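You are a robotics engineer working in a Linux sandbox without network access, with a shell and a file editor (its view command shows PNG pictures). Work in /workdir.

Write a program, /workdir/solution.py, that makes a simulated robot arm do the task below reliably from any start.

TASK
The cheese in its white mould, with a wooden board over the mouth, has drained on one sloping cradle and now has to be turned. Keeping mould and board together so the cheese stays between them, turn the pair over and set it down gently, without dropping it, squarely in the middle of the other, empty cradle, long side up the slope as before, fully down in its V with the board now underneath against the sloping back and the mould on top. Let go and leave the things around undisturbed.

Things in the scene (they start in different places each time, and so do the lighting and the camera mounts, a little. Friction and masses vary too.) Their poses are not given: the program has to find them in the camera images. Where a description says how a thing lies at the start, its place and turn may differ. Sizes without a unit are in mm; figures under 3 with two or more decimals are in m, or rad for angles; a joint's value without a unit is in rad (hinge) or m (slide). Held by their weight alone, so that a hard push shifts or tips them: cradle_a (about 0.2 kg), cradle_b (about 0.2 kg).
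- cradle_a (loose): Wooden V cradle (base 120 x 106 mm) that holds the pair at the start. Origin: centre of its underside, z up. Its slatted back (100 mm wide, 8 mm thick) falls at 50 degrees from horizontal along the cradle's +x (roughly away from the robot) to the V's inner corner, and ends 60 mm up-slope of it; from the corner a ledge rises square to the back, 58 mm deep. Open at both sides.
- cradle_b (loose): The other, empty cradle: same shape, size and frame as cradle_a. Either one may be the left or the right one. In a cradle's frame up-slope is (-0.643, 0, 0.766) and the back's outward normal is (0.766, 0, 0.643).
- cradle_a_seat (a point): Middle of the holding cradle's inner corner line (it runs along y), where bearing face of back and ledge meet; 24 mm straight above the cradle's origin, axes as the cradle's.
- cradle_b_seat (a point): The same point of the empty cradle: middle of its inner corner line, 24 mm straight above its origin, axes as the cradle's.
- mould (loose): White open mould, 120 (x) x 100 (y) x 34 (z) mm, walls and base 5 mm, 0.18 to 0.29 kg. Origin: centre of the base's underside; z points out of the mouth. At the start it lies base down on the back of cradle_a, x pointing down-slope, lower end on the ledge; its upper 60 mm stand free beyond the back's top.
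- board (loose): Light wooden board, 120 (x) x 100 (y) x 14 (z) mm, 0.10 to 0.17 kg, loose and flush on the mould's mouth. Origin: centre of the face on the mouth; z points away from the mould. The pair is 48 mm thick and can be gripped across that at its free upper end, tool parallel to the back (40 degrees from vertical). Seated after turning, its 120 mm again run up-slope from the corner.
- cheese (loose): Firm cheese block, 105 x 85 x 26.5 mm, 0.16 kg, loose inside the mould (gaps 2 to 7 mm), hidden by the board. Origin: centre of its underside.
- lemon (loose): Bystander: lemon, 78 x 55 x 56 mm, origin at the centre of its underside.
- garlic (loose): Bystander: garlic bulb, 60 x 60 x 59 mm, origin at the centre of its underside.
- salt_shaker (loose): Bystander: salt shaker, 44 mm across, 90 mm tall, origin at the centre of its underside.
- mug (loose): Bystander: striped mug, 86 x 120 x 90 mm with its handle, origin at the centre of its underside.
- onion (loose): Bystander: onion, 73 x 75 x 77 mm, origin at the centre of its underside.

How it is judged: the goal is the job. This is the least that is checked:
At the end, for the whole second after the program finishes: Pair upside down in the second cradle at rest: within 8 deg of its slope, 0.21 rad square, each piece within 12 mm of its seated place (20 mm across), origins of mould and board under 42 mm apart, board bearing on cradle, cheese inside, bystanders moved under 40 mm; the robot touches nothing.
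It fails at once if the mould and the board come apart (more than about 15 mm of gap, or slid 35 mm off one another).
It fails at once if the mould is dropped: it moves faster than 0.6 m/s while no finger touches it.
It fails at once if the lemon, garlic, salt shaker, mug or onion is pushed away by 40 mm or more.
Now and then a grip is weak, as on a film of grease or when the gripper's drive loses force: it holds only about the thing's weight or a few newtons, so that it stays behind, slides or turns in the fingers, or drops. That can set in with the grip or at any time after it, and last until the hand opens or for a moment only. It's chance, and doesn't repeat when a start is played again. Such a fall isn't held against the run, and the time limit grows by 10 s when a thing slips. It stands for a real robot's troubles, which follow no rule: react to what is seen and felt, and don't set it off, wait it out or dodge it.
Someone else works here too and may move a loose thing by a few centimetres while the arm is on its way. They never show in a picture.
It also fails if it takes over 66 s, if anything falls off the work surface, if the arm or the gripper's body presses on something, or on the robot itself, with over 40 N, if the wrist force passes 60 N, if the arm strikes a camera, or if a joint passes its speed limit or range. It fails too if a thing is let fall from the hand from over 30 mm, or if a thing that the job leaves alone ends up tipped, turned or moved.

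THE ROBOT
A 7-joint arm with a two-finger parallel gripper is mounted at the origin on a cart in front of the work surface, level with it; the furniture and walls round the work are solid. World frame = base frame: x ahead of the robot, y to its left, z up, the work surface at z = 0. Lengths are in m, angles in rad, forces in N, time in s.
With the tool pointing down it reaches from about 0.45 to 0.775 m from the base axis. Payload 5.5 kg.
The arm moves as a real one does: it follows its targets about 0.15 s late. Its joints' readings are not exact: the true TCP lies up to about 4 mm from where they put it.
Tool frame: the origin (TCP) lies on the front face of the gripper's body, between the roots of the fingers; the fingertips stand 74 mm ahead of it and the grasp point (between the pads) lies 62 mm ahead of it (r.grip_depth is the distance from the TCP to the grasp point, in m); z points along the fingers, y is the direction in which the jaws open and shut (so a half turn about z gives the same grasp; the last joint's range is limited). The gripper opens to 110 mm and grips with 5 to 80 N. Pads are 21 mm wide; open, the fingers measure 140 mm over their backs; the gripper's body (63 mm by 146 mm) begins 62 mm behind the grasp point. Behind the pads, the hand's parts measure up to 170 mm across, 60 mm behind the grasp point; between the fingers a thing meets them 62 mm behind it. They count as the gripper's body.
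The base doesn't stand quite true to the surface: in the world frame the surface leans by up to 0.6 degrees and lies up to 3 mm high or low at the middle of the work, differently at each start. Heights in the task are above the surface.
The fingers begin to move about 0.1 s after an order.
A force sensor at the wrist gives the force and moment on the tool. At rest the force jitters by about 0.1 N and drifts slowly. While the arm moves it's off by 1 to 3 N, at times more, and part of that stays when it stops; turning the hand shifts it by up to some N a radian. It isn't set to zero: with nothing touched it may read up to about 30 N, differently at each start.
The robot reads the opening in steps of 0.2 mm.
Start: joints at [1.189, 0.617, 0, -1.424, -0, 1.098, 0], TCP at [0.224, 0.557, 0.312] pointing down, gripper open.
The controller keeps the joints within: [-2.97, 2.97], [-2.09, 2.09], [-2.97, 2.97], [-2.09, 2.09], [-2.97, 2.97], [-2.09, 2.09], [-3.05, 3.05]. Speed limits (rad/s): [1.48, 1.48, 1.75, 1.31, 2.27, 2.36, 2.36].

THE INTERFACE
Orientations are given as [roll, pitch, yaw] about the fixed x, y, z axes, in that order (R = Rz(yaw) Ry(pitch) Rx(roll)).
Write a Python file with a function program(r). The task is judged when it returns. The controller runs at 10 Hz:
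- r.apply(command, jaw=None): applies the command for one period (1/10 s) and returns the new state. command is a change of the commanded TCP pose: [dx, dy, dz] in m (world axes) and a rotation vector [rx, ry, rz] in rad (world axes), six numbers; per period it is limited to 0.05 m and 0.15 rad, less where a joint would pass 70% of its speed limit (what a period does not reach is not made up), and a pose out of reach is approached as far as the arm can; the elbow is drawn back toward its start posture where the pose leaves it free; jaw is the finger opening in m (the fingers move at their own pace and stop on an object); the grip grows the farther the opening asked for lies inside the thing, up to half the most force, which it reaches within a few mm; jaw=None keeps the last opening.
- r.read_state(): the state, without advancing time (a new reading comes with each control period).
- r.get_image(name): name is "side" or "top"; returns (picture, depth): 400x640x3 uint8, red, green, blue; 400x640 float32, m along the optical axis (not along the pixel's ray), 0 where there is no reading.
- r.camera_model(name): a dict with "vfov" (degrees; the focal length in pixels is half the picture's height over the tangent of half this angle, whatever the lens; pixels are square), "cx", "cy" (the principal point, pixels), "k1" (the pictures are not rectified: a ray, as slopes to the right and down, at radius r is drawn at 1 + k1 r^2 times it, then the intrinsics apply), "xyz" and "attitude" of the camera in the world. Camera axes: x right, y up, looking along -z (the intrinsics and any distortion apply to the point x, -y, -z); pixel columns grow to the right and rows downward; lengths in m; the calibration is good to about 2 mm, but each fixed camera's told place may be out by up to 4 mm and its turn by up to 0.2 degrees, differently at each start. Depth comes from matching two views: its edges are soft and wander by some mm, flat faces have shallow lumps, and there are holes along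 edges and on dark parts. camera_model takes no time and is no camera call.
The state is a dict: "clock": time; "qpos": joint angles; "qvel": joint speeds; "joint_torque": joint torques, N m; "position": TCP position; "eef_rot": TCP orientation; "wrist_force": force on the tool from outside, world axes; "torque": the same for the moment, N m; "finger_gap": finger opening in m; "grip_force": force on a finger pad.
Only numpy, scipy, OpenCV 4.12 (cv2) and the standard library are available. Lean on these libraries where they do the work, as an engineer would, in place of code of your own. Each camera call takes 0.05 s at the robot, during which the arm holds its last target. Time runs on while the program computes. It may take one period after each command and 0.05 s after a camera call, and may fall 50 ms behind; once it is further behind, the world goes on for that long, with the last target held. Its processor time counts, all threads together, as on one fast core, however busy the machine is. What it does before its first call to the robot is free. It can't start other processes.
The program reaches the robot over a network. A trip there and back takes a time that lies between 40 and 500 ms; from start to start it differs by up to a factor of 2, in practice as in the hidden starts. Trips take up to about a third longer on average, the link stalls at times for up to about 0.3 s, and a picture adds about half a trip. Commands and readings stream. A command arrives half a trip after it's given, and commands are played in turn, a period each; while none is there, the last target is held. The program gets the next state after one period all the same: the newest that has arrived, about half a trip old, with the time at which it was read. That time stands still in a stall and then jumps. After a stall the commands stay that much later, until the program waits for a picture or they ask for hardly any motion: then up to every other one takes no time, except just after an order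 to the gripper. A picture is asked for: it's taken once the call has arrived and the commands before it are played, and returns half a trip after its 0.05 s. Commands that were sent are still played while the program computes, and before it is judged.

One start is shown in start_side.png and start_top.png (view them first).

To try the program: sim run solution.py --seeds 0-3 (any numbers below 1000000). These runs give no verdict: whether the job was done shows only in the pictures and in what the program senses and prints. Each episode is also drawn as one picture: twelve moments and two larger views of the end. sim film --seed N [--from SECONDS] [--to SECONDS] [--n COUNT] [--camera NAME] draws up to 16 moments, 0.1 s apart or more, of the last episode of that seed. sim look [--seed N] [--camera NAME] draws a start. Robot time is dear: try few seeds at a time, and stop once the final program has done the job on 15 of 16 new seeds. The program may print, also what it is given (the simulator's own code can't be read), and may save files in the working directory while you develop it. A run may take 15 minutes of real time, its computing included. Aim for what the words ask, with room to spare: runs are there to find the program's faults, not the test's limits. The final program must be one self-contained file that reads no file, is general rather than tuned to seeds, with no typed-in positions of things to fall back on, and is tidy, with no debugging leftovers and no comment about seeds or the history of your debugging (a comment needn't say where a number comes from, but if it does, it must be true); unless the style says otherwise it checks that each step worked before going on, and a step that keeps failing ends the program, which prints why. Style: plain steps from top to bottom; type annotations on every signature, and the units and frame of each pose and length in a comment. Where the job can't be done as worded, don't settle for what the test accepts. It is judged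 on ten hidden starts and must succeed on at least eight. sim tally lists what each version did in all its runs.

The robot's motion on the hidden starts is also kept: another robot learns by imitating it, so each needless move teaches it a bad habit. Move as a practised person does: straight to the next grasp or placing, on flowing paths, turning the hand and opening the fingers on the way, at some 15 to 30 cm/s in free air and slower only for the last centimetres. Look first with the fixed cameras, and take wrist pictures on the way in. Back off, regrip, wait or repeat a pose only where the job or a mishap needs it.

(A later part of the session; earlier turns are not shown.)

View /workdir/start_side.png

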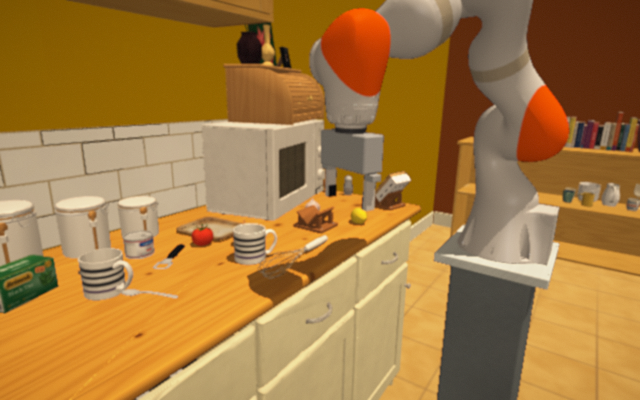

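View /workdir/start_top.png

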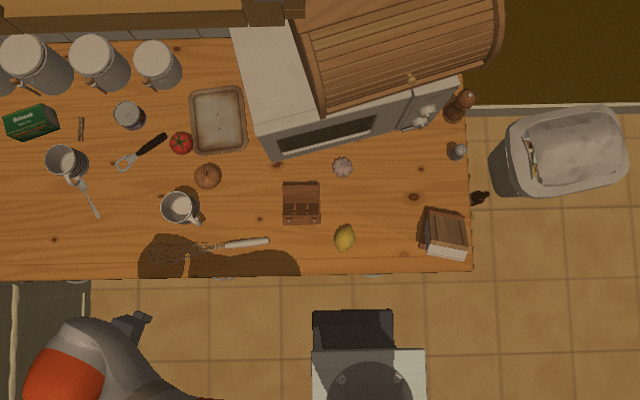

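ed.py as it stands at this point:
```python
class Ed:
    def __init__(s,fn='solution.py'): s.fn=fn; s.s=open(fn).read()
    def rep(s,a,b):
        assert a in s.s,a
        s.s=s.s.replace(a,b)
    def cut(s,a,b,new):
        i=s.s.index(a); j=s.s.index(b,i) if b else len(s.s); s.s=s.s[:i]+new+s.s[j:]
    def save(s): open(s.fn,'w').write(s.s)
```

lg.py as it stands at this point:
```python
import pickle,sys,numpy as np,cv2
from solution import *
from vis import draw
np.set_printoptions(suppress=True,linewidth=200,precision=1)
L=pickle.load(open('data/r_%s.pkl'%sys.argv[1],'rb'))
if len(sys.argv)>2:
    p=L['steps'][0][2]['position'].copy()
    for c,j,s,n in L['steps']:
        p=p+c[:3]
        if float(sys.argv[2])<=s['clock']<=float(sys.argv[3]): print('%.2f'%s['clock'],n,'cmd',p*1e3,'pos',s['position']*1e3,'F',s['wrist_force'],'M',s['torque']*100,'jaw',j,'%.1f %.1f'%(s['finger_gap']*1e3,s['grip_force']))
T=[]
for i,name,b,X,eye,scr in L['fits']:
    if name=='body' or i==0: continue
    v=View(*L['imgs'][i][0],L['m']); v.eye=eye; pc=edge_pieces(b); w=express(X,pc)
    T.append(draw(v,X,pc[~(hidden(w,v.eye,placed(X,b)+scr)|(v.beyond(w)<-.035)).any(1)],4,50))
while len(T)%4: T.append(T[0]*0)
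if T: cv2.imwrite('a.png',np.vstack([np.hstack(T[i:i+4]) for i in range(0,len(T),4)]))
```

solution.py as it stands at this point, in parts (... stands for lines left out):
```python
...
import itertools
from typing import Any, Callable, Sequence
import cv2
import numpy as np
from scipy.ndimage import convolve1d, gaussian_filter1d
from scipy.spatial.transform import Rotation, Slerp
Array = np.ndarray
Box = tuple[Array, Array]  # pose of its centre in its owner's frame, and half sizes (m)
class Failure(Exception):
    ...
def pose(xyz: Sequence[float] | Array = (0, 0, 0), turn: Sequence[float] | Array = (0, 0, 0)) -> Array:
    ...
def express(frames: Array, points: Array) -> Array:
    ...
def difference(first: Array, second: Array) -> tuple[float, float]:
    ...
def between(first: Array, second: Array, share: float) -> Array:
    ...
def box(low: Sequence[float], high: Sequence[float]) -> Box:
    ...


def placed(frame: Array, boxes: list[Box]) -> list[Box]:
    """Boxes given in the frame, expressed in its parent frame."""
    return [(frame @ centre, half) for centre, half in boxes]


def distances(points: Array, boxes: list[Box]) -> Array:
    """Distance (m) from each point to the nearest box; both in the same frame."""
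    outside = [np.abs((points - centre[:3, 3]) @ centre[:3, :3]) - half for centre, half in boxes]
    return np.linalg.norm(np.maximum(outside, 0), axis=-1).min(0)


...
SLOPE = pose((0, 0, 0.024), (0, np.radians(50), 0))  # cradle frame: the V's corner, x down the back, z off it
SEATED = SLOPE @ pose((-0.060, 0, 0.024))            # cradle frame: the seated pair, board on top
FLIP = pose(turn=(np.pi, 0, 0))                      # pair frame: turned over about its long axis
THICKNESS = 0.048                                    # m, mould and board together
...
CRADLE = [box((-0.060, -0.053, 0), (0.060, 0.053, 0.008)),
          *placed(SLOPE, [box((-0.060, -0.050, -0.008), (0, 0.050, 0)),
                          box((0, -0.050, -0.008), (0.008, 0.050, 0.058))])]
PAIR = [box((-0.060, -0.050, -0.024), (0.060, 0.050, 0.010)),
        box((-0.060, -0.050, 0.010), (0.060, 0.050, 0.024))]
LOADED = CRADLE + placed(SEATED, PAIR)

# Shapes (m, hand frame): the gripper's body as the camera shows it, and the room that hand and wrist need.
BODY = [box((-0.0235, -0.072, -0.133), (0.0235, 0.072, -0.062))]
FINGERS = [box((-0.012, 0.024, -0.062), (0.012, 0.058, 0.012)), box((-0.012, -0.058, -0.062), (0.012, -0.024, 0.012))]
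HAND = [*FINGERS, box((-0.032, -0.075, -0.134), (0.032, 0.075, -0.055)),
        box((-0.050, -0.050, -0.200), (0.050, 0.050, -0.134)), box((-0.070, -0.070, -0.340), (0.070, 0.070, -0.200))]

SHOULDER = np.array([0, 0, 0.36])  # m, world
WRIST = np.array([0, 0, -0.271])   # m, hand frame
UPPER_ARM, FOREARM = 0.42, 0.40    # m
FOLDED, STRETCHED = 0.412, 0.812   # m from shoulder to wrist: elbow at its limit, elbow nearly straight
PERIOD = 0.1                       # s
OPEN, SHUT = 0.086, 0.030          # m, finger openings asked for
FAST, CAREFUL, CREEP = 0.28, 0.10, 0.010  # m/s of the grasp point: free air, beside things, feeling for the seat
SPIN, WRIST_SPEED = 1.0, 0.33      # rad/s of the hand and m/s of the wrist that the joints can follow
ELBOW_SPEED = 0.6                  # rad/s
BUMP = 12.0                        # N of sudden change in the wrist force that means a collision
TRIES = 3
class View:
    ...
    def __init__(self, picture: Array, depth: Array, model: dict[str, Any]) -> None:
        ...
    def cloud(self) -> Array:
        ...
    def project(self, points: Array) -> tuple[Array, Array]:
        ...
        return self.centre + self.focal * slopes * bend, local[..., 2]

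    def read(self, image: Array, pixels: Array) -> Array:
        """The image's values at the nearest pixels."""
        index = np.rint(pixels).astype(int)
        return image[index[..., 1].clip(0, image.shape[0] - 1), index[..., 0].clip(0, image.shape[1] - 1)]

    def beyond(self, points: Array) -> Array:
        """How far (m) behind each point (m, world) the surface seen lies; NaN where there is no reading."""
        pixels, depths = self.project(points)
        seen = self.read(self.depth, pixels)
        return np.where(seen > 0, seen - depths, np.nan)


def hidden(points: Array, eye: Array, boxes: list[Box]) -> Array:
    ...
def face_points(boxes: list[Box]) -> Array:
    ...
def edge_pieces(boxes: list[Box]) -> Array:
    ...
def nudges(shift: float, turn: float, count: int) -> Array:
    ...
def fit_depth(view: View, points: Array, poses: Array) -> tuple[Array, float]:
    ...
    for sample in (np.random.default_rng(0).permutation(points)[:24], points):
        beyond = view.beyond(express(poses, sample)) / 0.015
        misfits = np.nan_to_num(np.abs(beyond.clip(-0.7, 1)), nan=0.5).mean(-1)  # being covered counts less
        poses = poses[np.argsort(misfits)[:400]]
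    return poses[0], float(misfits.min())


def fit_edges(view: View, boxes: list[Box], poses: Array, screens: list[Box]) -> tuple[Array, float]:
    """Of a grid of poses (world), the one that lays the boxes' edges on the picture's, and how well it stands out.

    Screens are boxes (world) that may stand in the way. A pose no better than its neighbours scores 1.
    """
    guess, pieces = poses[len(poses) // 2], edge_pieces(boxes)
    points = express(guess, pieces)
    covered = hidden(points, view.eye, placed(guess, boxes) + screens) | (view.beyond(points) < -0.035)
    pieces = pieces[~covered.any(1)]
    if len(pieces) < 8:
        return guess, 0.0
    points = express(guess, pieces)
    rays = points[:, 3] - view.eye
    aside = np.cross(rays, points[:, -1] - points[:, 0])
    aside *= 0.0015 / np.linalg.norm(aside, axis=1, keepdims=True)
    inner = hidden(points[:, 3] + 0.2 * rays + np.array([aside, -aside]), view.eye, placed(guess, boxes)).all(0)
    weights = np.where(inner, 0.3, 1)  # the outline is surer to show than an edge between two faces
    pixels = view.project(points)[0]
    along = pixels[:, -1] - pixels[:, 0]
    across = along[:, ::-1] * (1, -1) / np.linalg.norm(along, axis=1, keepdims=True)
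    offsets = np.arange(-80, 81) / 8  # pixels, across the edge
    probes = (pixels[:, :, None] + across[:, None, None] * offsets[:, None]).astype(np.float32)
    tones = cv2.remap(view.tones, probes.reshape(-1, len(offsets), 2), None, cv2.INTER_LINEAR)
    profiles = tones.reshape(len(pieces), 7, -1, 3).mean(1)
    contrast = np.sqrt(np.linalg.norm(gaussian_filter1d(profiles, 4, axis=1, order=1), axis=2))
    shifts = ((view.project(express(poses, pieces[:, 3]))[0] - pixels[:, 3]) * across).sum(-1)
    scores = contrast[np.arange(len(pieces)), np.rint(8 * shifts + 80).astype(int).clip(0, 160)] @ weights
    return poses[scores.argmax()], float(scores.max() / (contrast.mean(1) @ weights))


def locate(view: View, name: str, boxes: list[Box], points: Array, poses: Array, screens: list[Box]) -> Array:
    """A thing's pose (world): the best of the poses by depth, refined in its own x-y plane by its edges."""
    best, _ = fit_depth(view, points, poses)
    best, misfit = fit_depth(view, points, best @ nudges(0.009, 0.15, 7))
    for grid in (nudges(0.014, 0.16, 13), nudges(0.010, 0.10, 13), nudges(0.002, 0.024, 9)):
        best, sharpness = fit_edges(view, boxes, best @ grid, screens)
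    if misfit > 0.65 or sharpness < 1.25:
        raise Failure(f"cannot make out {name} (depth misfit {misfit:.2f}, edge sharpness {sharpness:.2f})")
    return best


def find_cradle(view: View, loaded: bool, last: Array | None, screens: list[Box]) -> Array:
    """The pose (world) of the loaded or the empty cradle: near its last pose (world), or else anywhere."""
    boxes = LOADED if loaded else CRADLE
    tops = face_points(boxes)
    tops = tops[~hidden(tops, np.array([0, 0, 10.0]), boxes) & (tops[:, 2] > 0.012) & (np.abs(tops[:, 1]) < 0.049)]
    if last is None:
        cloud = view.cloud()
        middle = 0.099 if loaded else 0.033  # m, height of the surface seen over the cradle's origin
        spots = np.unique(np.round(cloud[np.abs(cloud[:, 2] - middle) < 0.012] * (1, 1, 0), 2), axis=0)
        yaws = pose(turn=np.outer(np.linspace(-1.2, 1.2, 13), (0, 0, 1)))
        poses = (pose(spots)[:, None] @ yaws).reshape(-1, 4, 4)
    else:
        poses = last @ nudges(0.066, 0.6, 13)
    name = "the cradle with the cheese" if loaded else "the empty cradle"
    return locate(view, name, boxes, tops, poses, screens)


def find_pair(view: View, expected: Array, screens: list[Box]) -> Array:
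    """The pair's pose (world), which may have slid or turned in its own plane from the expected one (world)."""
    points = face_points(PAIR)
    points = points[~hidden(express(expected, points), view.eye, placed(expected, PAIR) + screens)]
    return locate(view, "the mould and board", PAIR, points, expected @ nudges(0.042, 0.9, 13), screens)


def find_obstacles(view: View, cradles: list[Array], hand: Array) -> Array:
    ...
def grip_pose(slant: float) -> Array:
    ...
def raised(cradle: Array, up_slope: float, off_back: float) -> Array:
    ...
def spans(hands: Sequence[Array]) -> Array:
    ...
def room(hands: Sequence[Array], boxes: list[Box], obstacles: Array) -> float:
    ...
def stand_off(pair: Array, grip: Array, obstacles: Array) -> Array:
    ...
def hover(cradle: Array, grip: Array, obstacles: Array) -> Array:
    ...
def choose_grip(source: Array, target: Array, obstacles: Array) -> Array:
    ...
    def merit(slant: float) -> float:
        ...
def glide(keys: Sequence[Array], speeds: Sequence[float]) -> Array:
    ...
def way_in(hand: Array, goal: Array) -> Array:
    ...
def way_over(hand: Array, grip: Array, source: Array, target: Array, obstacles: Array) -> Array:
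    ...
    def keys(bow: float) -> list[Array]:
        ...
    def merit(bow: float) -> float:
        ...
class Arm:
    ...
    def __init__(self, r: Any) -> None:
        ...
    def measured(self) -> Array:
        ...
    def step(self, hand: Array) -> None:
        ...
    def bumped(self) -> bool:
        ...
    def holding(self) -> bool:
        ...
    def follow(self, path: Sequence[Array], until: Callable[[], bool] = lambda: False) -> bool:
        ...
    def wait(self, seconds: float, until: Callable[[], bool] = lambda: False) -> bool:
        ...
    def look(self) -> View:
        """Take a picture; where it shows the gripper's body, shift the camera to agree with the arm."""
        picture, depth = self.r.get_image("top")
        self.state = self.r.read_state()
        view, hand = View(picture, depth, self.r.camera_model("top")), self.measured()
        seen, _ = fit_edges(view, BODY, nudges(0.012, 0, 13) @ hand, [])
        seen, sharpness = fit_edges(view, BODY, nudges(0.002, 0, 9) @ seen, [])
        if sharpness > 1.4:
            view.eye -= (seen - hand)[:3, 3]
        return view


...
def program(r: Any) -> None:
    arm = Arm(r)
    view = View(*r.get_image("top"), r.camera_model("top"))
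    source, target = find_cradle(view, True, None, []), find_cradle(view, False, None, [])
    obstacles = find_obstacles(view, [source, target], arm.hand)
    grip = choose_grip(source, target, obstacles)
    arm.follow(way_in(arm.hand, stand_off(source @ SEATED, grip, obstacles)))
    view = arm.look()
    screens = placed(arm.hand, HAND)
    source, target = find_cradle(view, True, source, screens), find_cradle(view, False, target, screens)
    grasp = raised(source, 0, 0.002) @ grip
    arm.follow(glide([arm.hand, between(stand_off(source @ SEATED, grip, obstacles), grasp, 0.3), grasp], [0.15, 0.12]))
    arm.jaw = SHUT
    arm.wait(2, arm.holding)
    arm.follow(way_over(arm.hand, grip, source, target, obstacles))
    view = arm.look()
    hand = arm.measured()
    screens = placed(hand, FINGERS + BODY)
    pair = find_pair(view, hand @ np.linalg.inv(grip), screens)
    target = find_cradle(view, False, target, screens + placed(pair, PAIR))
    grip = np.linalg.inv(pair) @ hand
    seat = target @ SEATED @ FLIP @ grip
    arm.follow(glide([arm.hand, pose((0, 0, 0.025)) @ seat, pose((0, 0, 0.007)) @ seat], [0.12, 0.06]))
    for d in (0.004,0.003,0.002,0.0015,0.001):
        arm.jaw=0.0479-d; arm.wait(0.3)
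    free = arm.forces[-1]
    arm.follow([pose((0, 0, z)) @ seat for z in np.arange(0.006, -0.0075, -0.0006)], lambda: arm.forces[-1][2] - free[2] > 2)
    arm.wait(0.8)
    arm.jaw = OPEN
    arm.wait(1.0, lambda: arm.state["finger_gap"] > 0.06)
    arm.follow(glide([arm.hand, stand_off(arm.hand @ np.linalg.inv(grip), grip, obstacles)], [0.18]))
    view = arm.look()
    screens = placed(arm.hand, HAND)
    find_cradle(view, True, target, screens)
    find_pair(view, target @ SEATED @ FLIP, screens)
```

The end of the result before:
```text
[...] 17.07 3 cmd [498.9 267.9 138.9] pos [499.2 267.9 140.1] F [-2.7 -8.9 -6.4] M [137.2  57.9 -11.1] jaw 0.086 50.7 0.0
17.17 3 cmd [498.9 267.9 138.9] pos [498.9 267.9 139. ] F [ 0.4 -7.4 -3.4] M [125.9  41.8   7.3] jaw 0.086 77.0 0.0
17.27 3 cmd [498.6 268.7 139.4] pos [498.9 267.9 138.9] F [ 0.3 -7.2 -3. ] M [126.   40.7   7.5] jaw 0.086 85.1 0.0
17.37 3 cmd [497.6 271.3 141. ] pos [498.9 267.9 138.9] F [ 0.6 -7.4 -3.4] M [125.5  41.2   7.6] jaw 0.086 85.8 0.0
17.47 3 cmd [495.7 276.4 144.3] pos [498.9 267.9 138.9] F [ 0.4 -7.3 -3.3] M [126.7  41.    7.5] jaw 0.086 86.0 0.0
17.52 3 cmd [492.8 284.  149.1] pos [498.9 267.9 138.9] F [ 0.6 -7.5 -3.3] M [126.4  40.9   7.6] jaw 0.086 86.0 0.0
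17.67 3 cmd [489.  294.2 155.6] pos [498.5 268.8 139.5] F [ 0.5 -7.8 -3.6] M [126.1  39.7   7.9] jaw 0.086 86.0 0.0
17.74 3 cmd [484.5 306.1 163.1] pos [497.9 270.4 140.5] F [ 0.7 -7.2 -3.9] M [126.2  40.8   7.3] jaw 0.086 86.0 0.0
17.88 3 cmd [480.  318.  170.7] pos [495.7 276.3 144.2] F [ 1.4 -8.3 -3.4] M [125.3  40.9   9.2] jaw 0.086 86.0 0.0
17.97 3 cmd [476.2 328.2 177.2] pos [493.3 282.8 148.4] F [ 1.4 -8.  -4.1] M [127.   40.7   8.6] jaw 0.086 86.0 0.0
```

```bash
cd /workdir; python3 - <<'E'
import pickle,cv2,numpy as np
from solution import *
L=pickle.load(open('data/r_457779.pkl','rb'))
T=[];U=[]
for (im,de),s in L['imgs']:
    v=View(im,de,L['m']); c=np.rint(v.project(np.array([.55,.21,.04]))[0]).astype(int); sl=np.s_[c[1]-32:c[1]+32,c[0]-32:c[0]+32]
    T.append(cv2.resize(im[sl][...,::-1],None,fx=7,fy=7,interpolation=cv2.INTER_CUBIC))
    U.append(cv2.resize(np.clip(v.tones[sl][...,0]*250+220,0,255).astype(np.uint8),None,fx=7,fy=7,interpolation=cv2.INTER_CUBIC)[...,None].repeat(3,2))
cv2.imwrite('b.png',np.vstack([np.hstack(T),np.hstack(U)]))
print(sorted(set(round(s[2]['finger_gap'],6) for s in L['steps'])))
E
```

View /workdir/b.png

View /workdir/a.png

```text
[0.047874, 0.050718, 0.053799, 0.077025, 0.085083, 0.085557, 0.085794, 0.086031, 0.086979, 0.105702, 0.110442]
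```

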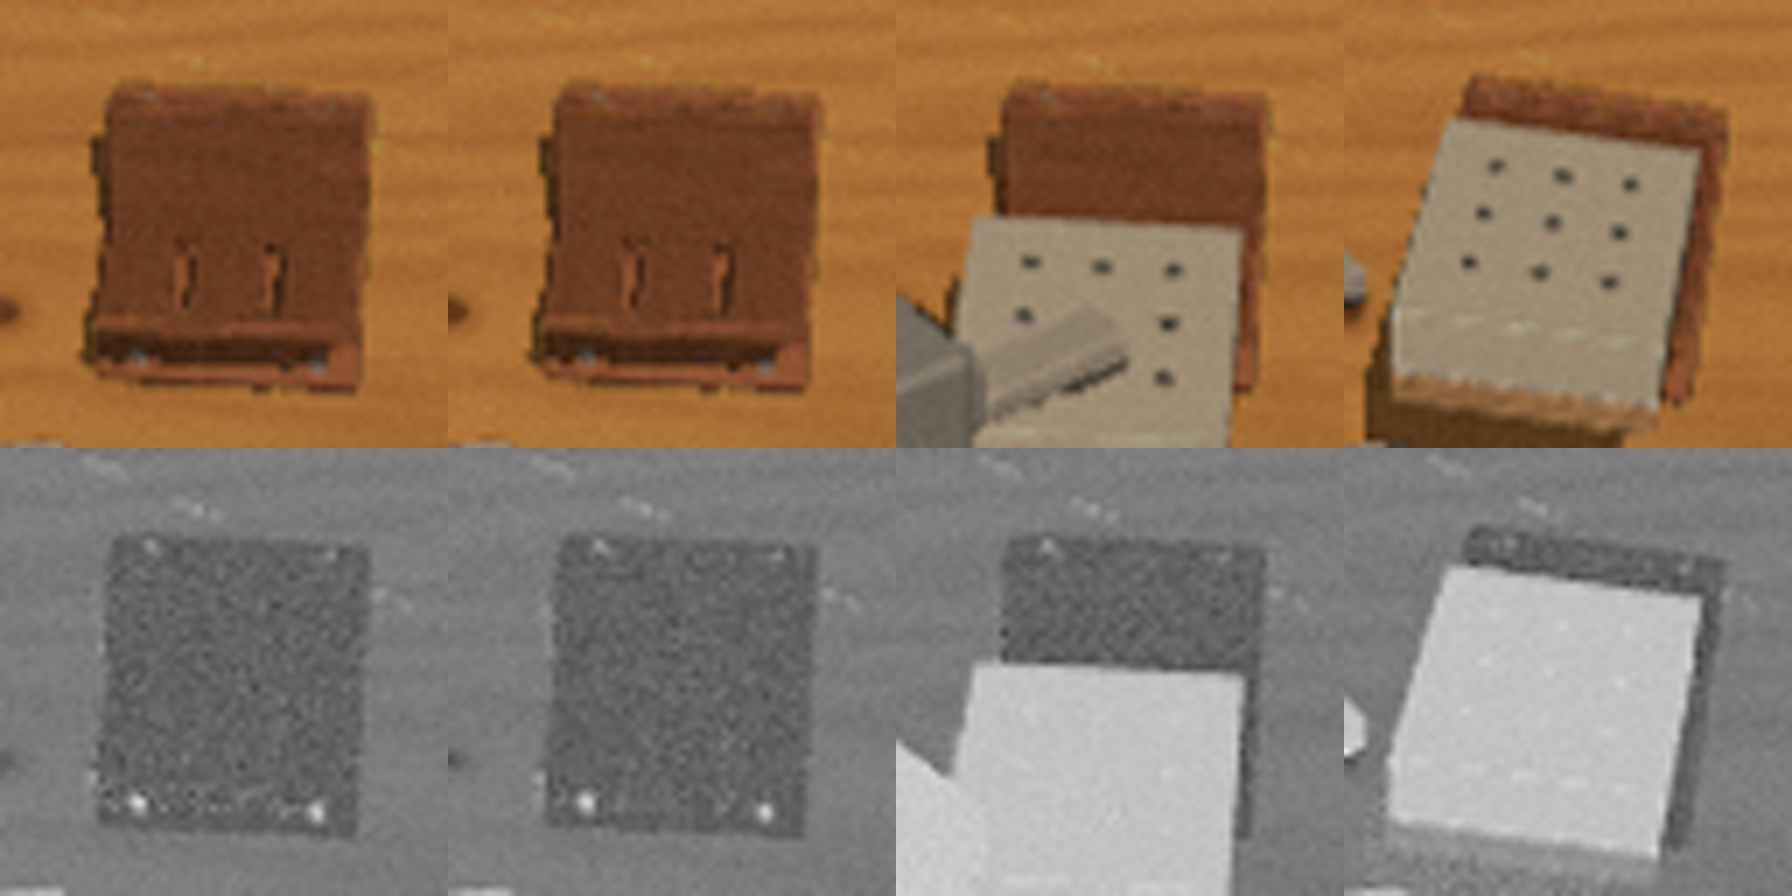

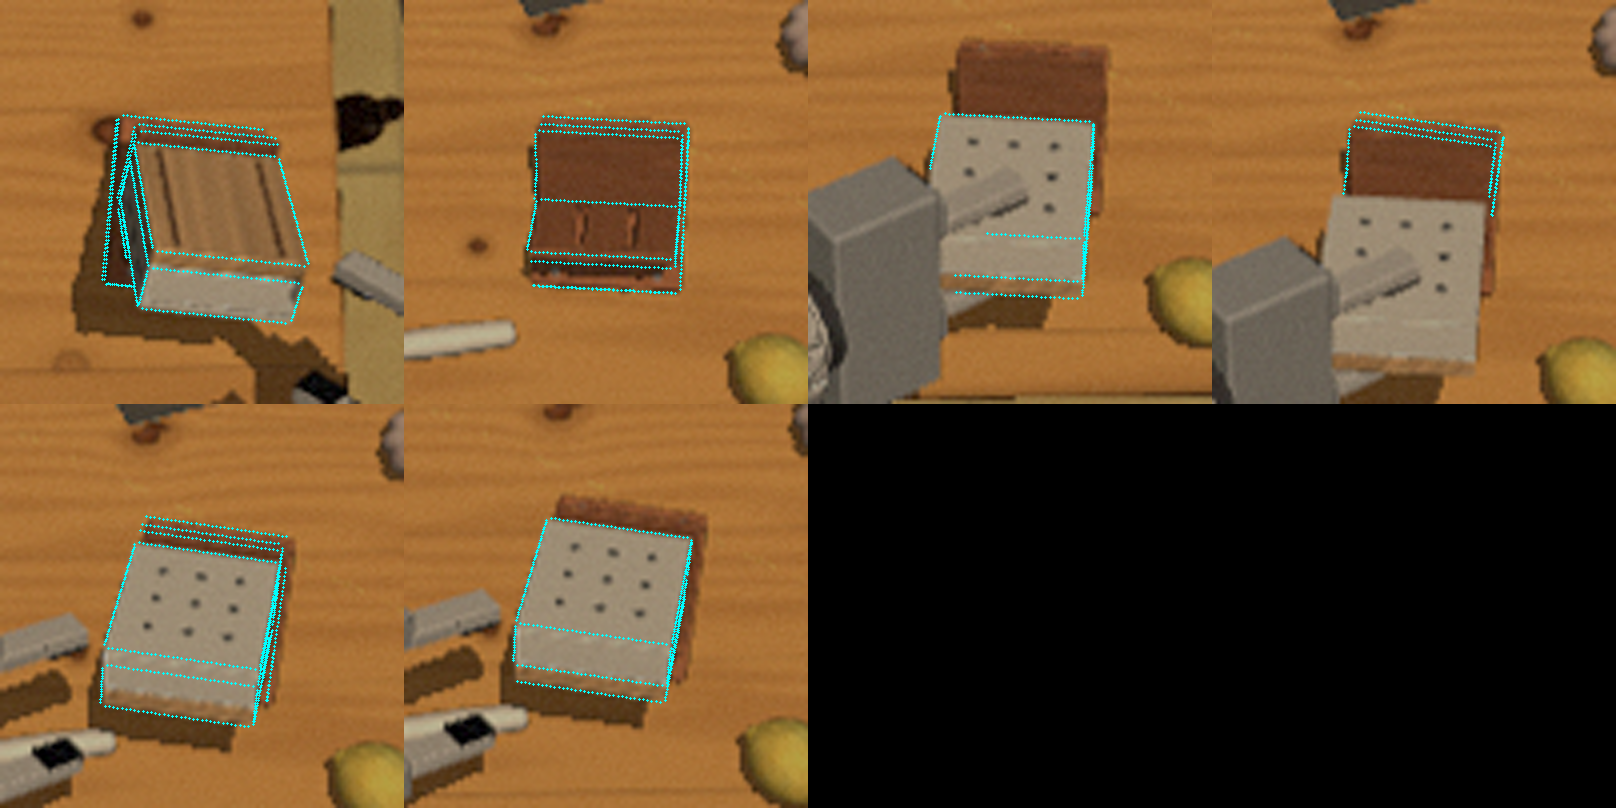

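```bash
cd /workdir; python3 - <<'E'
from ed import Ed
e=Ed()
e.cut('def fit_edges','def locate','''def fit_edges(view: View, boxes: list[Box], poses: Array) -> tuple[Array, float]:
    """Of a grid of poses (world), the one that lays the boxes' edges on the picture's, and how well it stands out.

    A pose that is no better than its neighbours scores 1.
    """
    # Keep the pieces of edge that can be seen from the middle pose of the grid.
    guess, pieces = poses[len(poses) // 2], edge_pieces(boxes)
    points, solid = express(guess, pieces), placed(guess, boxes)
    shown = ~(hidden(points, view.eye, solid) | (view.beyond(points) < -0.035) | view.screened(points)).any(1)
    pieces, points = pieces[shown], points[shown]
    if len(pieces) < 6:
        return guess, 0.0

    # The outline is surer to show than an edge between two faces.
    rays = points[:, 3] - view.eye
    aside = np.cross(rays, points[:, -1] - points[:, 0])
    aside *= 0.0015 / np.linalg.norm(aside, axis=1, keepdims=True)
    weights = np.where(hidden(points[:, 3] + 0.2 * rays + np.array([aside, -aside]), view.eye, solid).all(0), 0.3, 1)

    # Measure the contrast across each piece, up to 10 pixels to either side in steps of 1/8.
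    pixels = view.project(points)[0]
    along = pixels[:, -1] - pixels[:, 0]
    across = along[:, ::-1] * (1, -1) / np.linalg.norm(along, axis=1, keepdims=True)
    probes = (pixels[:, :, None] + across[:, None, None] * np.linspace(-10, 10, 161)[:, None]).astype(np.float32)
    tones = cv2.remap(view.tones, probes.reshape(-1, 161, 2), None, cv2.INTER_LINEAR).reshape(-1, 7, 161, 3)
    contrast = np.sqrt(np.linalg.norm(gaussian_filter1d(tones.mean(1), 4, axis=1, order=1), axis=2))
    blind = view.read(view.mask, probes).any(1)
    contrast[blind] = contrast[~blind].mean()

    # Score each pose by the contrast where it puts the pieces.
    shifts = ((view.project(express(poses, pieces[:, 3]))[0] - pixels[:, 3]) * across).sum(-1)
    scores = contrast[np.arange(len(pieces)), np.rint(8 * shifts + 80).astype(int).clip(0, 160)] @ weights
    return poses[scores.argmax()], float(scores.max() / (contrast.mean(1) @ weights))


''')
e.rep('''    def beyond(self''','''    def screen(self, boxes: list[Box]) -> None:
        """From now on disregard the part of the picture that these boxes (world) cover, and two pixels round it."""
        for centre, half in boxes:
            corners = self.project(express(centre, half * np.array(list(itertools.product((-1, 1), repeat=3)))))[0]
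            outline = cv2.convexHull(np.rint(corners).astype(np.int32))
            cv2.fillConvexPoly(self.mask, outline, 1)
            cv2.polylines(self.mask, [outline], True, 1, thickness=4)

    def screened(self, points: Array) -> Array:
        """Whether each point (m, world) is drawn in a disregarded part of the picture."""
        return self.read(self.mask, self.project(points)[0]) > 0

    def beyond(self''')
e.rep("        # Two hue","        self.mask = np.zeros(depth.shape, np.uint8)\n        # Two hue")
e.rep("return np.where(seen > 0, seen - depths, np.nan)","return np.where((seen > 0) & (self.read(self.mask, pixels) == 0), seen - depths, np.nan)")
e.rep(", screens: list[Box]) ->",") ->")
e.rep("best @ grid, screens)","best @ grid)")
e.rep("tops, poses, screens)","tops, poses)")
e.rep("placed(expected, PAIR) + screens)]","placed(expected, PAIR))]")
e.rep("0.9, 13), screens)","0.9, 13))")
e.rep("@ hand, [])","@ hand)");e.rep("@ seen, [])","@ seen)")
e.rep("            view.eye -= (seen - hand)[:3, 3]\n","            view.eye -= (seen - hand)[:3, 3]\n        view.screen(placed(hand, BODY + fingers(self.state[\"finger_gap\"])))\n")
e.cut("FINGERS = ","HAND =","")
e.rep("[*FINGERS,","[*fingers(0.080),")
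e.rep("def distances(","""def fingers(gap: float) -> list[Box]:
    \"\"\"The two fingers (hand frame) at an opening (m).\"\"\"
    return [(pose((0, side * (gap / 2 + 0.0075), -0.025)), np.array([0.011, 0.0075, 0.037])) for side in (-1, 1)]


def distances(""")
e.rep("None, [])","None)")
e.rep("    screens = placed(arm.hand, HAND)\n","");e.rep("    screens = placed(hand, FINGERS + BODY)\n","")
e.rep("    target = find_cradle(view, False, target, screens + placed(pair, PAIR))","    view.screen(placed(pair, PAIR))\n    target = find_cradle(view, False, target)")
e.rep(", screens)",")")
e.rep("(0.004,0.003,0.002,0.0015,0.001)","(0.0008,0.0006,0.0004,0.0003,0.0002,0.0001)")
e.rep("0.0479-d","0.047874-d")
e.save()
e=Ed('wrap.txt')
e.rep("def fit_edges(v,b,p,s):\n    o=_fe(v,b,p,s)","def fit_edges(v,b,p):\n    o=_fe(v,b,p)")
e.rep("v.eye.copy(),s)","v.eye.copy(),v.mask.copy())");e.rep("poses,s)","poses)")
e.save()
e=Ed('lg.py'); e.rep("v.eye=eye;","v.eye=eye; v.mask=scr;"); e.rep("placed(X,b)+scr)|","placed(X,b))|v.screened(w)|"); e.save()
E
cat > rehov.py <<'E'
from solution import *
import pickle,sys
y=lambda T:np.degrees(np.arctan2(T[1,0],T[0,0]))
class R:
    grip_depth=.0615
    def __init__(s,L,i): s.L,s.i=L,i
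    def read_state(s): return s.L['imgs'][s.i][1]
    def get_image(s,n): return s.L['imgs'][s.i][0]
    def camera_model(s,n): return s.L['m']
rng=np.random.default_rng(0)
for k in sys.argv[1:]:
    L=pickle.load(open('data/r_%s.pkl'%k,'rb')); P=[f for f in L['fits'] if 'mould' in f[1]][0]; B=[f for f in L['fits'] if 'empty' in f[1] and f[0]==P[0]-1][0]
    v=Arm(R(L,P[0])).look(); p=find_pair(v,P[3]); v.screen(placed(p,PAIR)); B=pose(v.eye-B[4])@B[3]; o=[]
    for j in range(10):
        try:
            T=find_cradle(v,False,B@pose([*rng.uniform(-.04,.04,2)*(j>0),0],[0,0,rng.uniform(-.3,.3)*(j>0)])); d=difference(T,B); o.append('%.1f/%.1f'%(d[0]*1e3,np.degrees(d[1])))
        except Failure as f: o.append(str(f)[-40:])
    print(k,*o)
E
python3 rehov.py 457779 444288;cat solution.py wrap.txt > dev.py; sim run dev.py --seeds 2;  python3 lg.py 428330 11.3 19 | cut -c1-150
```

```text
457779 0.6/0.1 1.5/1.3 7.8/8.0 1.7/2.1 1.5/1.3 15.0/17.9 1.5/1.2 1.4/1.1 1.9/4.1 11.0/14.3
444288 0.3/0.0 0.4/0.1 0.4/0.1 0.3/0.2 0.4/0.1 0.4/0.0 0.3/0.1 0.1/0.0 59.2/15.2 28.7/44.5
seed 2: ran (21.53 s, 0.48 s of it while the program computed)
  peaks (forces smoothed over 0.04 s; joint_speed as a share of its limit): {'wrist_N': 18.74, 'joint_speed': 0.69}; upsets: ['cradle_b was moved 19 mm at 11.1 s']
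  printed:
    id 428330
    t0.4 cradle with th [583.6 130.6   0. ] yaw -40.8 d0.33 e2.21 cam [0. 0.] 0.00
    t0.5 empty cradle [488.8 -48.3   0. ] yaw -17.6 d0.49 e1.85 cam [0. 0.] 0.00
    t3.6 cradle with th [579.2 129.4   0. ] yaw -40.3 d0.40 e1.93 cam [-4. -2.] 2.86
    t3.7 empty cradle [484.6 -50.4   0. ] yaw -17.4 d0.48 e1.87 cam [-4. -2.] 2.86
    t11.7 mould and boar [475.  -50.4 142.7] yaw -16.7 d0.43 e3.10 cam [-2.5 -1.5] 3.02
    t11.7 empty cradle [503.1 -57.8   0. ] yaw -17.3 d0.49 e2.00 cam [-2.5 -1.5] 3.02
    t20.1 cradle with th [499.4 -63.8   0. ] yaw -19.9 d0.35 e2.22 cam [-4.5 -3.5] 3.24
    t20.1 mould and boar [480.1 -56.6  87.9] yaw -17.9 d0.36 e3.15 cam [-4.5 -3.5] 3.24
seed 2 drawn, picture: /workdir/pics/film_30_2.png
1 run
11.78 3 cmd [418.5 -97.5 184.5] pos [410.3 -94.2 195.9] F [ -1.6  -3.5 -20.9] M [-178.4  162.2   -4.4] jaw 0.03 47.9 40.0
11.92 3 cmd [418.7 -97.2 182.6] pos [410.3 -94.2 195.9] F [ -1.8  -3.4 -20.7] M [-179.9  163.    -3.3] jaw 0.03 47.9 40.0
12.02 3 cmd [419.1 -96.6 179. ] pos [410.3 -94.2 195.9] F [ -1.6  -3.5 -20.9] M [-178.5  161.5   -3.3] jaw 0.03 47.9 40.0
12.12 3 cmd [419.6 -95.9 174.1] pos [410.3 -94.1 195.6] F [ -1.6  -3.4 -21.2] M [-177.4  162.1   -3.1] jaw 0.03 47.9 40.0
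12.21 3 cmd [420.1 -95.3 167.9] pos [410.6 -94.1 194.8] F [ -1.3  -3.9 -20.8] M [-176.   161.7   -4.2] jaw 0.03 47.9 40.0
12.31 3 cmd [420.6 -94.7 161.7] pos [411.  -94.1 193.2] F [ -1.4  -3.6 -20.5] M [-175.1  160.1   -3.2] jaw 0.03 47.9 40.0
12.41 3 cmd [420.8 -94.4 156.4] pos [411.8 -94.  190.3] F [ -2.   -3.3 -20.1] M [-173.1  161.    -3.5] jaw 0.03 47.9 40.0
12.52 3 cmd [420.9 -94.3 152.7] pos [412.8 -93.9 185.5] F [ -1.1  -4.7 -21. ] M [-172.7  162.7   -3.2] jaw 0.03 47.9 40.0
12.62 3 cmd [420.9 -94.3 150.4] pos [413.6 -93.5 179.8] F [ -1.6  -4.5 -20.3] M [-173.2  164.1   -4.9] jaw 0.03 47.9 40.0
12.72 3 cmd [420.9 -94.3 149.3] pos [414.1 -93.1 173.8] F [ -1.1  -3.8 -20.5] M [-172.6  167.2   -2.6] jaw 0.03 47.9 40.0
12.81 3 cmd [420.9 -94.3 148.9] pos [414.4 -92.7 168.8] F [ -2.   -3.1 -20.5] M [-173.6  168.2   -4.4] jaw 0.03 47.9 40.0
12.92 3 cmd [420.9 -94.3 148.9] pos [414.5 -92.5 164.4] F [ -2.4  -3.4 -21.2] M [-172.5  170.1   -4.7] jaw 0.047074 47.9 40.0
13.00 3 cmd [420.9 -94.3 148.9] pos [414.6 -92.4 162. ] F [ -1.8  -3.7 -21.4] M [-171.7  168.6   -3.6] jaw 0.047074 47.9 40.0
13.10 3 cmd [420.9 -94.3 148.9] pos [414.6 -92.4 160.2] F [ -1.5  -3.4 -21.1] M [-171.5  169.3   -3.7] jaw 0.047074 47.9 40.0
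13.19 3 cmd [420.9 -94.3 148.9] pos [414.6 -92.4 159.4] F [ -1.8  -3.9 -21.2] M [-170.3  167.7   -4.3] jaw 0.047274 47.9 40.0
13.32 3 cmd [420.9 -94.3 148.9] pos [414.6 -92.4 159. ] F [ -1.8  -3.5 -20.8] M [-169.5  166.7   -3.4] jaw 0.047274 47.9 32.9
13.41 3 cmd [420.9 -94.3 148.9] pos [414.6 -92.4 158.9] F [ -1.9  -3.7 -20.9] M [-169.4  167.2   -4.2] jaw 0.047274 47.9 32.9
13.52 3 cmd [420.9 -94.3 148.9] pos [414.6 -92.4 158.9] F [ -2.   -3.7 -20.8] M [-169.5  167.8   -3.1] jaw 0.047474 47.9 32.9
13.62 3 cmd [420.9 -94.3 148.9] pos [414.6 -92.4 158.9] F [ -2.   -3.7 -20.7] M [-168.9  166.4   -3.1] jaw 0.047474 47.9 25.7
13.65 3 cmd [420.9 -94.3 148.9] pos [414.6 -92.4 158.9] F [ -2.   -3.6 -20.7] M [-169.7  167.2   -4.9] jaw 0.047474 47.9 25.7
13.81 3 cmd [420.9 -94.3 148.9] pos [414.6 -92.4 158.9] F [ -2.1  -3.5 -20.6] M [-169.7  167.2   -3.4] jaw 0.047574 47.9 25.7
13.91 3 cmd [420.9 -94.3 148.9] pos [414.6 -92.4 158.9] F [ -2.   -3.7 -20.8] M [-169.6  166.6   -3.7] jaw 0.047574 47.9 18.5
13.99 3 cmd [420.9 -94.3 148.9] pos [414.6 -92.4 158.9] F [ -1.9  -3.6 -20.7] M [-169.6  167.1   -3.9] jaw 0.047574 47.9 18.5
14.10 3 cmd [420.9 -94.3 148.9] pos [414.6 -92.4 158.9] F [ -1.8  -3.7 -20.7] M [-169.   166.4   -3. ] jaw 0.047674 47.9 18.5
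14.21 3 cmd [420.9 -94.3 148.9] pos [414.6 -92.4 158.9] F [ -2.   -3.7 -20.8] M [-169.4  166.5   -4.6] jaw 0.047674 47.9 15.0
14.32 3 cmd [420.9 -94.3 148.9] pos [414.6 -92.4 158.9] F [ -1.9  -3.5 -20.6] M [-169.1  166.7   -4. ] jaw 0.047674 47.9 15.0
14.38 3 cmd [420.9 -94.3 148.9] pos [414.6 -92.4 158.9] F [ -1.9  -3.7 -20.7] M [-170.6  166.7   -4.6] jaw 0.047774 47.9 15.0
14.45 3 cmd [420.9 -94.3 148.9] pos [414.6 -92.4 158.9] F [ -1.8  -3.6 -20.8] M [-168.6  166.9   -3.2] jaw 0.047774 47.9 12.0
14.60 3 cmd [420.9 -94.3 148.9] pos [414.6 -92.4 158.9] F [ -1.8  -3.7 -20.8] M [-169.4  167.1   -3.3] jaw 0.047774 47.9 11.5
14.66 3 cmd [420.9 -94.3 147.9] pos [414.6 -92.4 158.9] F [ -1.8  -3.5 -20.8] M [-169.4  167.1   -3.6] jaw 0.047774 47.9 11.5
14.82 3 cmd [420.9 -94.3 147.3] pos [414.6 -92.4 158.9] F [ -2.   -3.6 -20.8] M [-168.5  166.8   -3.5] jaw 0.047774 47.9 8.2
14.93 3 cmd [420.9 -94.3 146.7] pos [414.6 -92.4 158.9] F [ -2.   -3.6 -20.9] M [-168.7  167.    -3.7] jaw 0.047774 47.9 8.2
14.95 3 cmd [420.9 -94.3 146.1] pos [414.6 -92.4 158.9] F [ -1.9  -3.5 -20.8] M [-168.9  166.4   -3.9] jaw 0.047774 47.9 8.2
15.12 3 cmd [420.9 -94.3 145.5] pos [414.6 -92.4 158.3] F [ -2.4  -3.4 -20.7] M [-169.2  167.4   -4. ] jaw 0.047774 47.9 8.2
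15.21 3 cmd [420.9 -94.3 144.9] pos [414.6 -92.4 157.7] F [ -2.   -3.2 -20.9] M [-170.3  166.9   -4.4] jaw 0.047774 47.9 8.2
15.27 3 cmd [420.9 -94.3 144.3] pos [414.6 -92.4 157.3] F [ -2.1  -3.6 -20.9] M [-169.8  167.4   -3.1] jaw 0.047774 47.9 8.2
15.42 3 cmd [420.9 -94.3 143.7] pos [414.6 -92.4 156.4] F [ -1.5  -3.5 -20.6] M [-170.7  168.    -3.5] jaw 0.047774 47.9 8.2
15.48 3 cmd [420.9 -94.3 143.1] pos [414.6 -92.4 156. ] F [ -1.9  -3.5 -20.1] M [-169.9  167.3   -4.3] jaw 0.047774 47.9 8.2
15.59 3 cmd [420.9 -94.3 142.5] pos [414.6 -92.4 155.3] F [ -2.   -3.3 -20.4] M [-170.7  167.3   -2.8] jaw 0.047774 47.9 8.2
15.72 3 cmd [420.9 -94.3 141.9] pos [414.6 -92.4 154.6] F [ -1.7  -3.5 -20.7] M [-169.5  166.7   -3.9] jaw 0.047774 47.9 8.2
15.78 3 cmd [420.9 -94.3 141.3] pos [414.6 -92.4 154.2] F [ -1.9  -3.3 -20.5] M [-170.6  166.9   -3.6] jaw 0.047774 47.9 8.2
15.92 3 cmd [420.9 -94.3 140.7] pos [414.6 -92.4 153.4] F [ -2.1  -2.7 -20.6] M [-170.2  166.5   -2.9] jaw 0.047774 47.9 8.2
16.02 3 cmd [420.9 -94.3 140.1] pos [414.6 -92.4 152.8] F [ -1.9  -3.4 -20.3] M [-171.6  167.3   -3.3] jaw 0.047774 47.9 8.2
16.08 3 cmd [420.9 -94.3 139.5] pos [414.6 -92.4 152.4] F [ -2.1  -3.2 -20.4] M [-170.3  167.2   -3.8] jaw 0.047774 47.9 8.2
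16.21 3 cmd [420.9 -94.3 138.9] pos [414.6 -92.4 151.7] F [ -1.5  -3.5 -20.8] M [-170.2  166.9   -2.9] jaw 0.047774 47.9 8.2
16.32 3 cmd [420.9 -94.3 138.3] pos [414.6 -92.4 151. ] F [ -1.6  -3.5 -20.7] M [-168.9  167.1   -2.6] jaw 0.047774 47.9 8.2
16.42 3 cmd [420.9 -94.3 137.7] pos [414.6 -92.4 150.4] F [ -1.6  -3.5 -20.8] M [-168.9  168.2   -3.2] jaw 0.047774 47.9 8.2
16.49 3 cmd [420.9 -94.3 137.1] pos [414.6 -92.4 150. ] F [ -1.5  -3.7 -21. ] M [-170.   168.5   -3.4] jaw 0.047774 47.9 8.2
16.62 3 cmd [420.9 -94.3 136.5] pos [414.6 -92.4 149.2] F [ -2.   -3.2 -21. ] M [-169.7  167.2   -3.8] jaw 0.047774 47.9 8.2
16.72 3 cmd [420.9 -94.3 135.9] pos [414.6 -92.4 148.6] F [ -1.8  -3.7 -20.9] M [-170.1  167.7   -3.6] jaw 0.047774 47.9 8.2
16.79 3 cmd [420.9 -94.3 135.3] pos [414.6 -92.5 148.2] F [ -1.8  -3.9 -21. ] M [-169.6  166.6   -4.1] jaw 0.047774 47.9 8.2
16.79 3 cmd [420.9 -94.3 134.7] pos [414.6 -92.5 148.2] F [ -1.8  -3.9 -21. ] M [-169.6  166.6   -4.1] jaw 0.047774 47.9 8.2
17.02 3 cmd [420.9 -94.3 134.7] pos [414.6 -92.4 146.8] F [ -1.5  -3.6 -21. ] M [-169.2  166.4   -4.6] jaw 0.047774 47.9 8.2
17.12 3 cmd [420.9 -94.3 134.7] pos [414.6 -92.4 146.3] F [ -1.8  -3.2 -21.1] M [-169.7  167.5   -3.5] jaw 0.047774 47.9 8.2
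17.19 3 cmd [420.9 -94.3 134.7] pos [414.6 -92.4 145.9] F [ -2.   -3.7 -21.1] M [-169.3  166.7   -3.9] jaw 0.047774 47.9 8.2
17.30 3 cmd [420.9 -94.3 134.7] pos [414.6 -92.4 145.3] F [ -1.9  -3.5 -21. ] M [-169.2  167.8   -3.6] jaw 0.047774 47.9 8.2
17.38 3 cmd [420.9 -94.3 134.7] pos [414.6 -92.4 144.9] F [ -2.1  -3.3 -21.1] M [-170.2  167.7   -3.4] jaw 0.047774 47.9 8.2
17.52 3 cmd [420.9 -94.3 134.7] pos [414.6 -92.4 144.7] F [ -1.8  -3.6 -21. ] M [-170.1  167.4   -4.2] jaw 0.047774 47.9 8.2
17.59 3 cmd [420.9 -94.3 134.7] pos [414.6 -92.4 144.7] F [ -1.7  -3.6 -21.2] M [-169.8  168.6   -4.1] jaw 0.047774 47.9 8.2
17.71 3 cmd [420.9 -94.3 134.7] pos [414.6 -92.4 144.7] F [ -1.7  -3.8 -21.2] M [-169.4  168.    -4.2] jaw 0.047774 47.9 8.2
17.81 3 cmd [420.9 -94.3 134.7] pos [414.6 -92.4 144.7] F [ -1.8  -3.5 -21.1] M [-169.   168.1   -3.2] jaw 0.086 47.9 8.2
17.90 3 cmd [420.9 -94.3 134.7] pos [414.6 -92.4 144.7] F [ -2.   -3.4 -21.2] M [-169.   167.    -3.4] jaw 0.086 47.9 8.2
18.01 3 cmd [420.9 -94.3 134.7] pos [414.6 -92.4 144.7] F [ -1.9  -3.5 -21.2] M [-169.6  168.2   -4. ] jaw 0.086 47.9 8.2
18.10 3 cmd [420.9 -94.3 134.7] pos [414.6 -92.4 144.7] F [ -1.8  -3.1 -16. ] M [-112.7  102.9   -1.1] jaw 0.086 49.5 0.8
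18.20 3 cmd [420.9 -94.3 134.7] pos [414.7 -92.3 144.9] F [ -1.8  -3.5 -15.5] M [-95.3  91.9  -3.3] jaw 0.086 77.0 0.0
18.25 3 cmd [420.3 -95.1 135. ] pos [414.7 -92.3 144.9] F [ -1.7  -3.4 -15.4] M [-94.8  91.8  -3.3] jaw 0.086 83.0 0.0
18.38 3 cmd [418.7 -97.6 136. ] pos [414.7 -92.4 144.9] F [ -1.6  -3.6 -15.4] M [-95.8  90.9  -3.8] jaw 0.086 85.8 0.0
18.46 3 cmd [ 415.4 -102.6  138. ] pos [414.7 -92.4 144.9] F [ -1.6  -3.5 -15.5] M [-94.5  91.8  -4.6] jaw 0.086 86.0 0.0
18.60 3 cmd [ 410.4 -110.1  141. ] pos [414.6 -92.4 145. ] F [ -1.6  -3.2 -15.8] M [-95.   90.4  -3.8] jaw 0.086 86.0 0.0
18.72 3 cmd [ 403.7 -120.1  145. ] pos [414.  -93.3 145.3] F [ -1.4  -3.  -15.6] M [-94.2  90.7  -3.5] jaw 0.086 86.0 0.0
18.80 3 cmd [ 396.  -131.8  149.7] pos [412.8 -95.1 146.1] F [ -1.   -2.4 -15.4] M [-95.2  91.1  -3.8] jaw 0.086 86.0 0.0
18.87 3 cmd [ 388.2 -143.5  154.4] pos [411.2 -97.6 147.1] F [ -0.7  -2.7 -16.1] M [-95.3  92.2  -3.5] jaw 0.086 86.0 0.0
18.97 3 cmd [ 381.5 -153.5  158.4] pos [ 407.5 -103.1  149.3] F [ -2.2  -3.5 -15.7] M [-95.5  91.6  -4. ] jaw 0.086 86.0 0.0
18.97 3 cmd [ 376.5 -161.   161.4] pos [ 407.5 -103.1  149.3] F [ -2.2  -3.5 -15.7] M [-95.5  91.6  -4. ] jaw 0.086 86.0 0.0
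```

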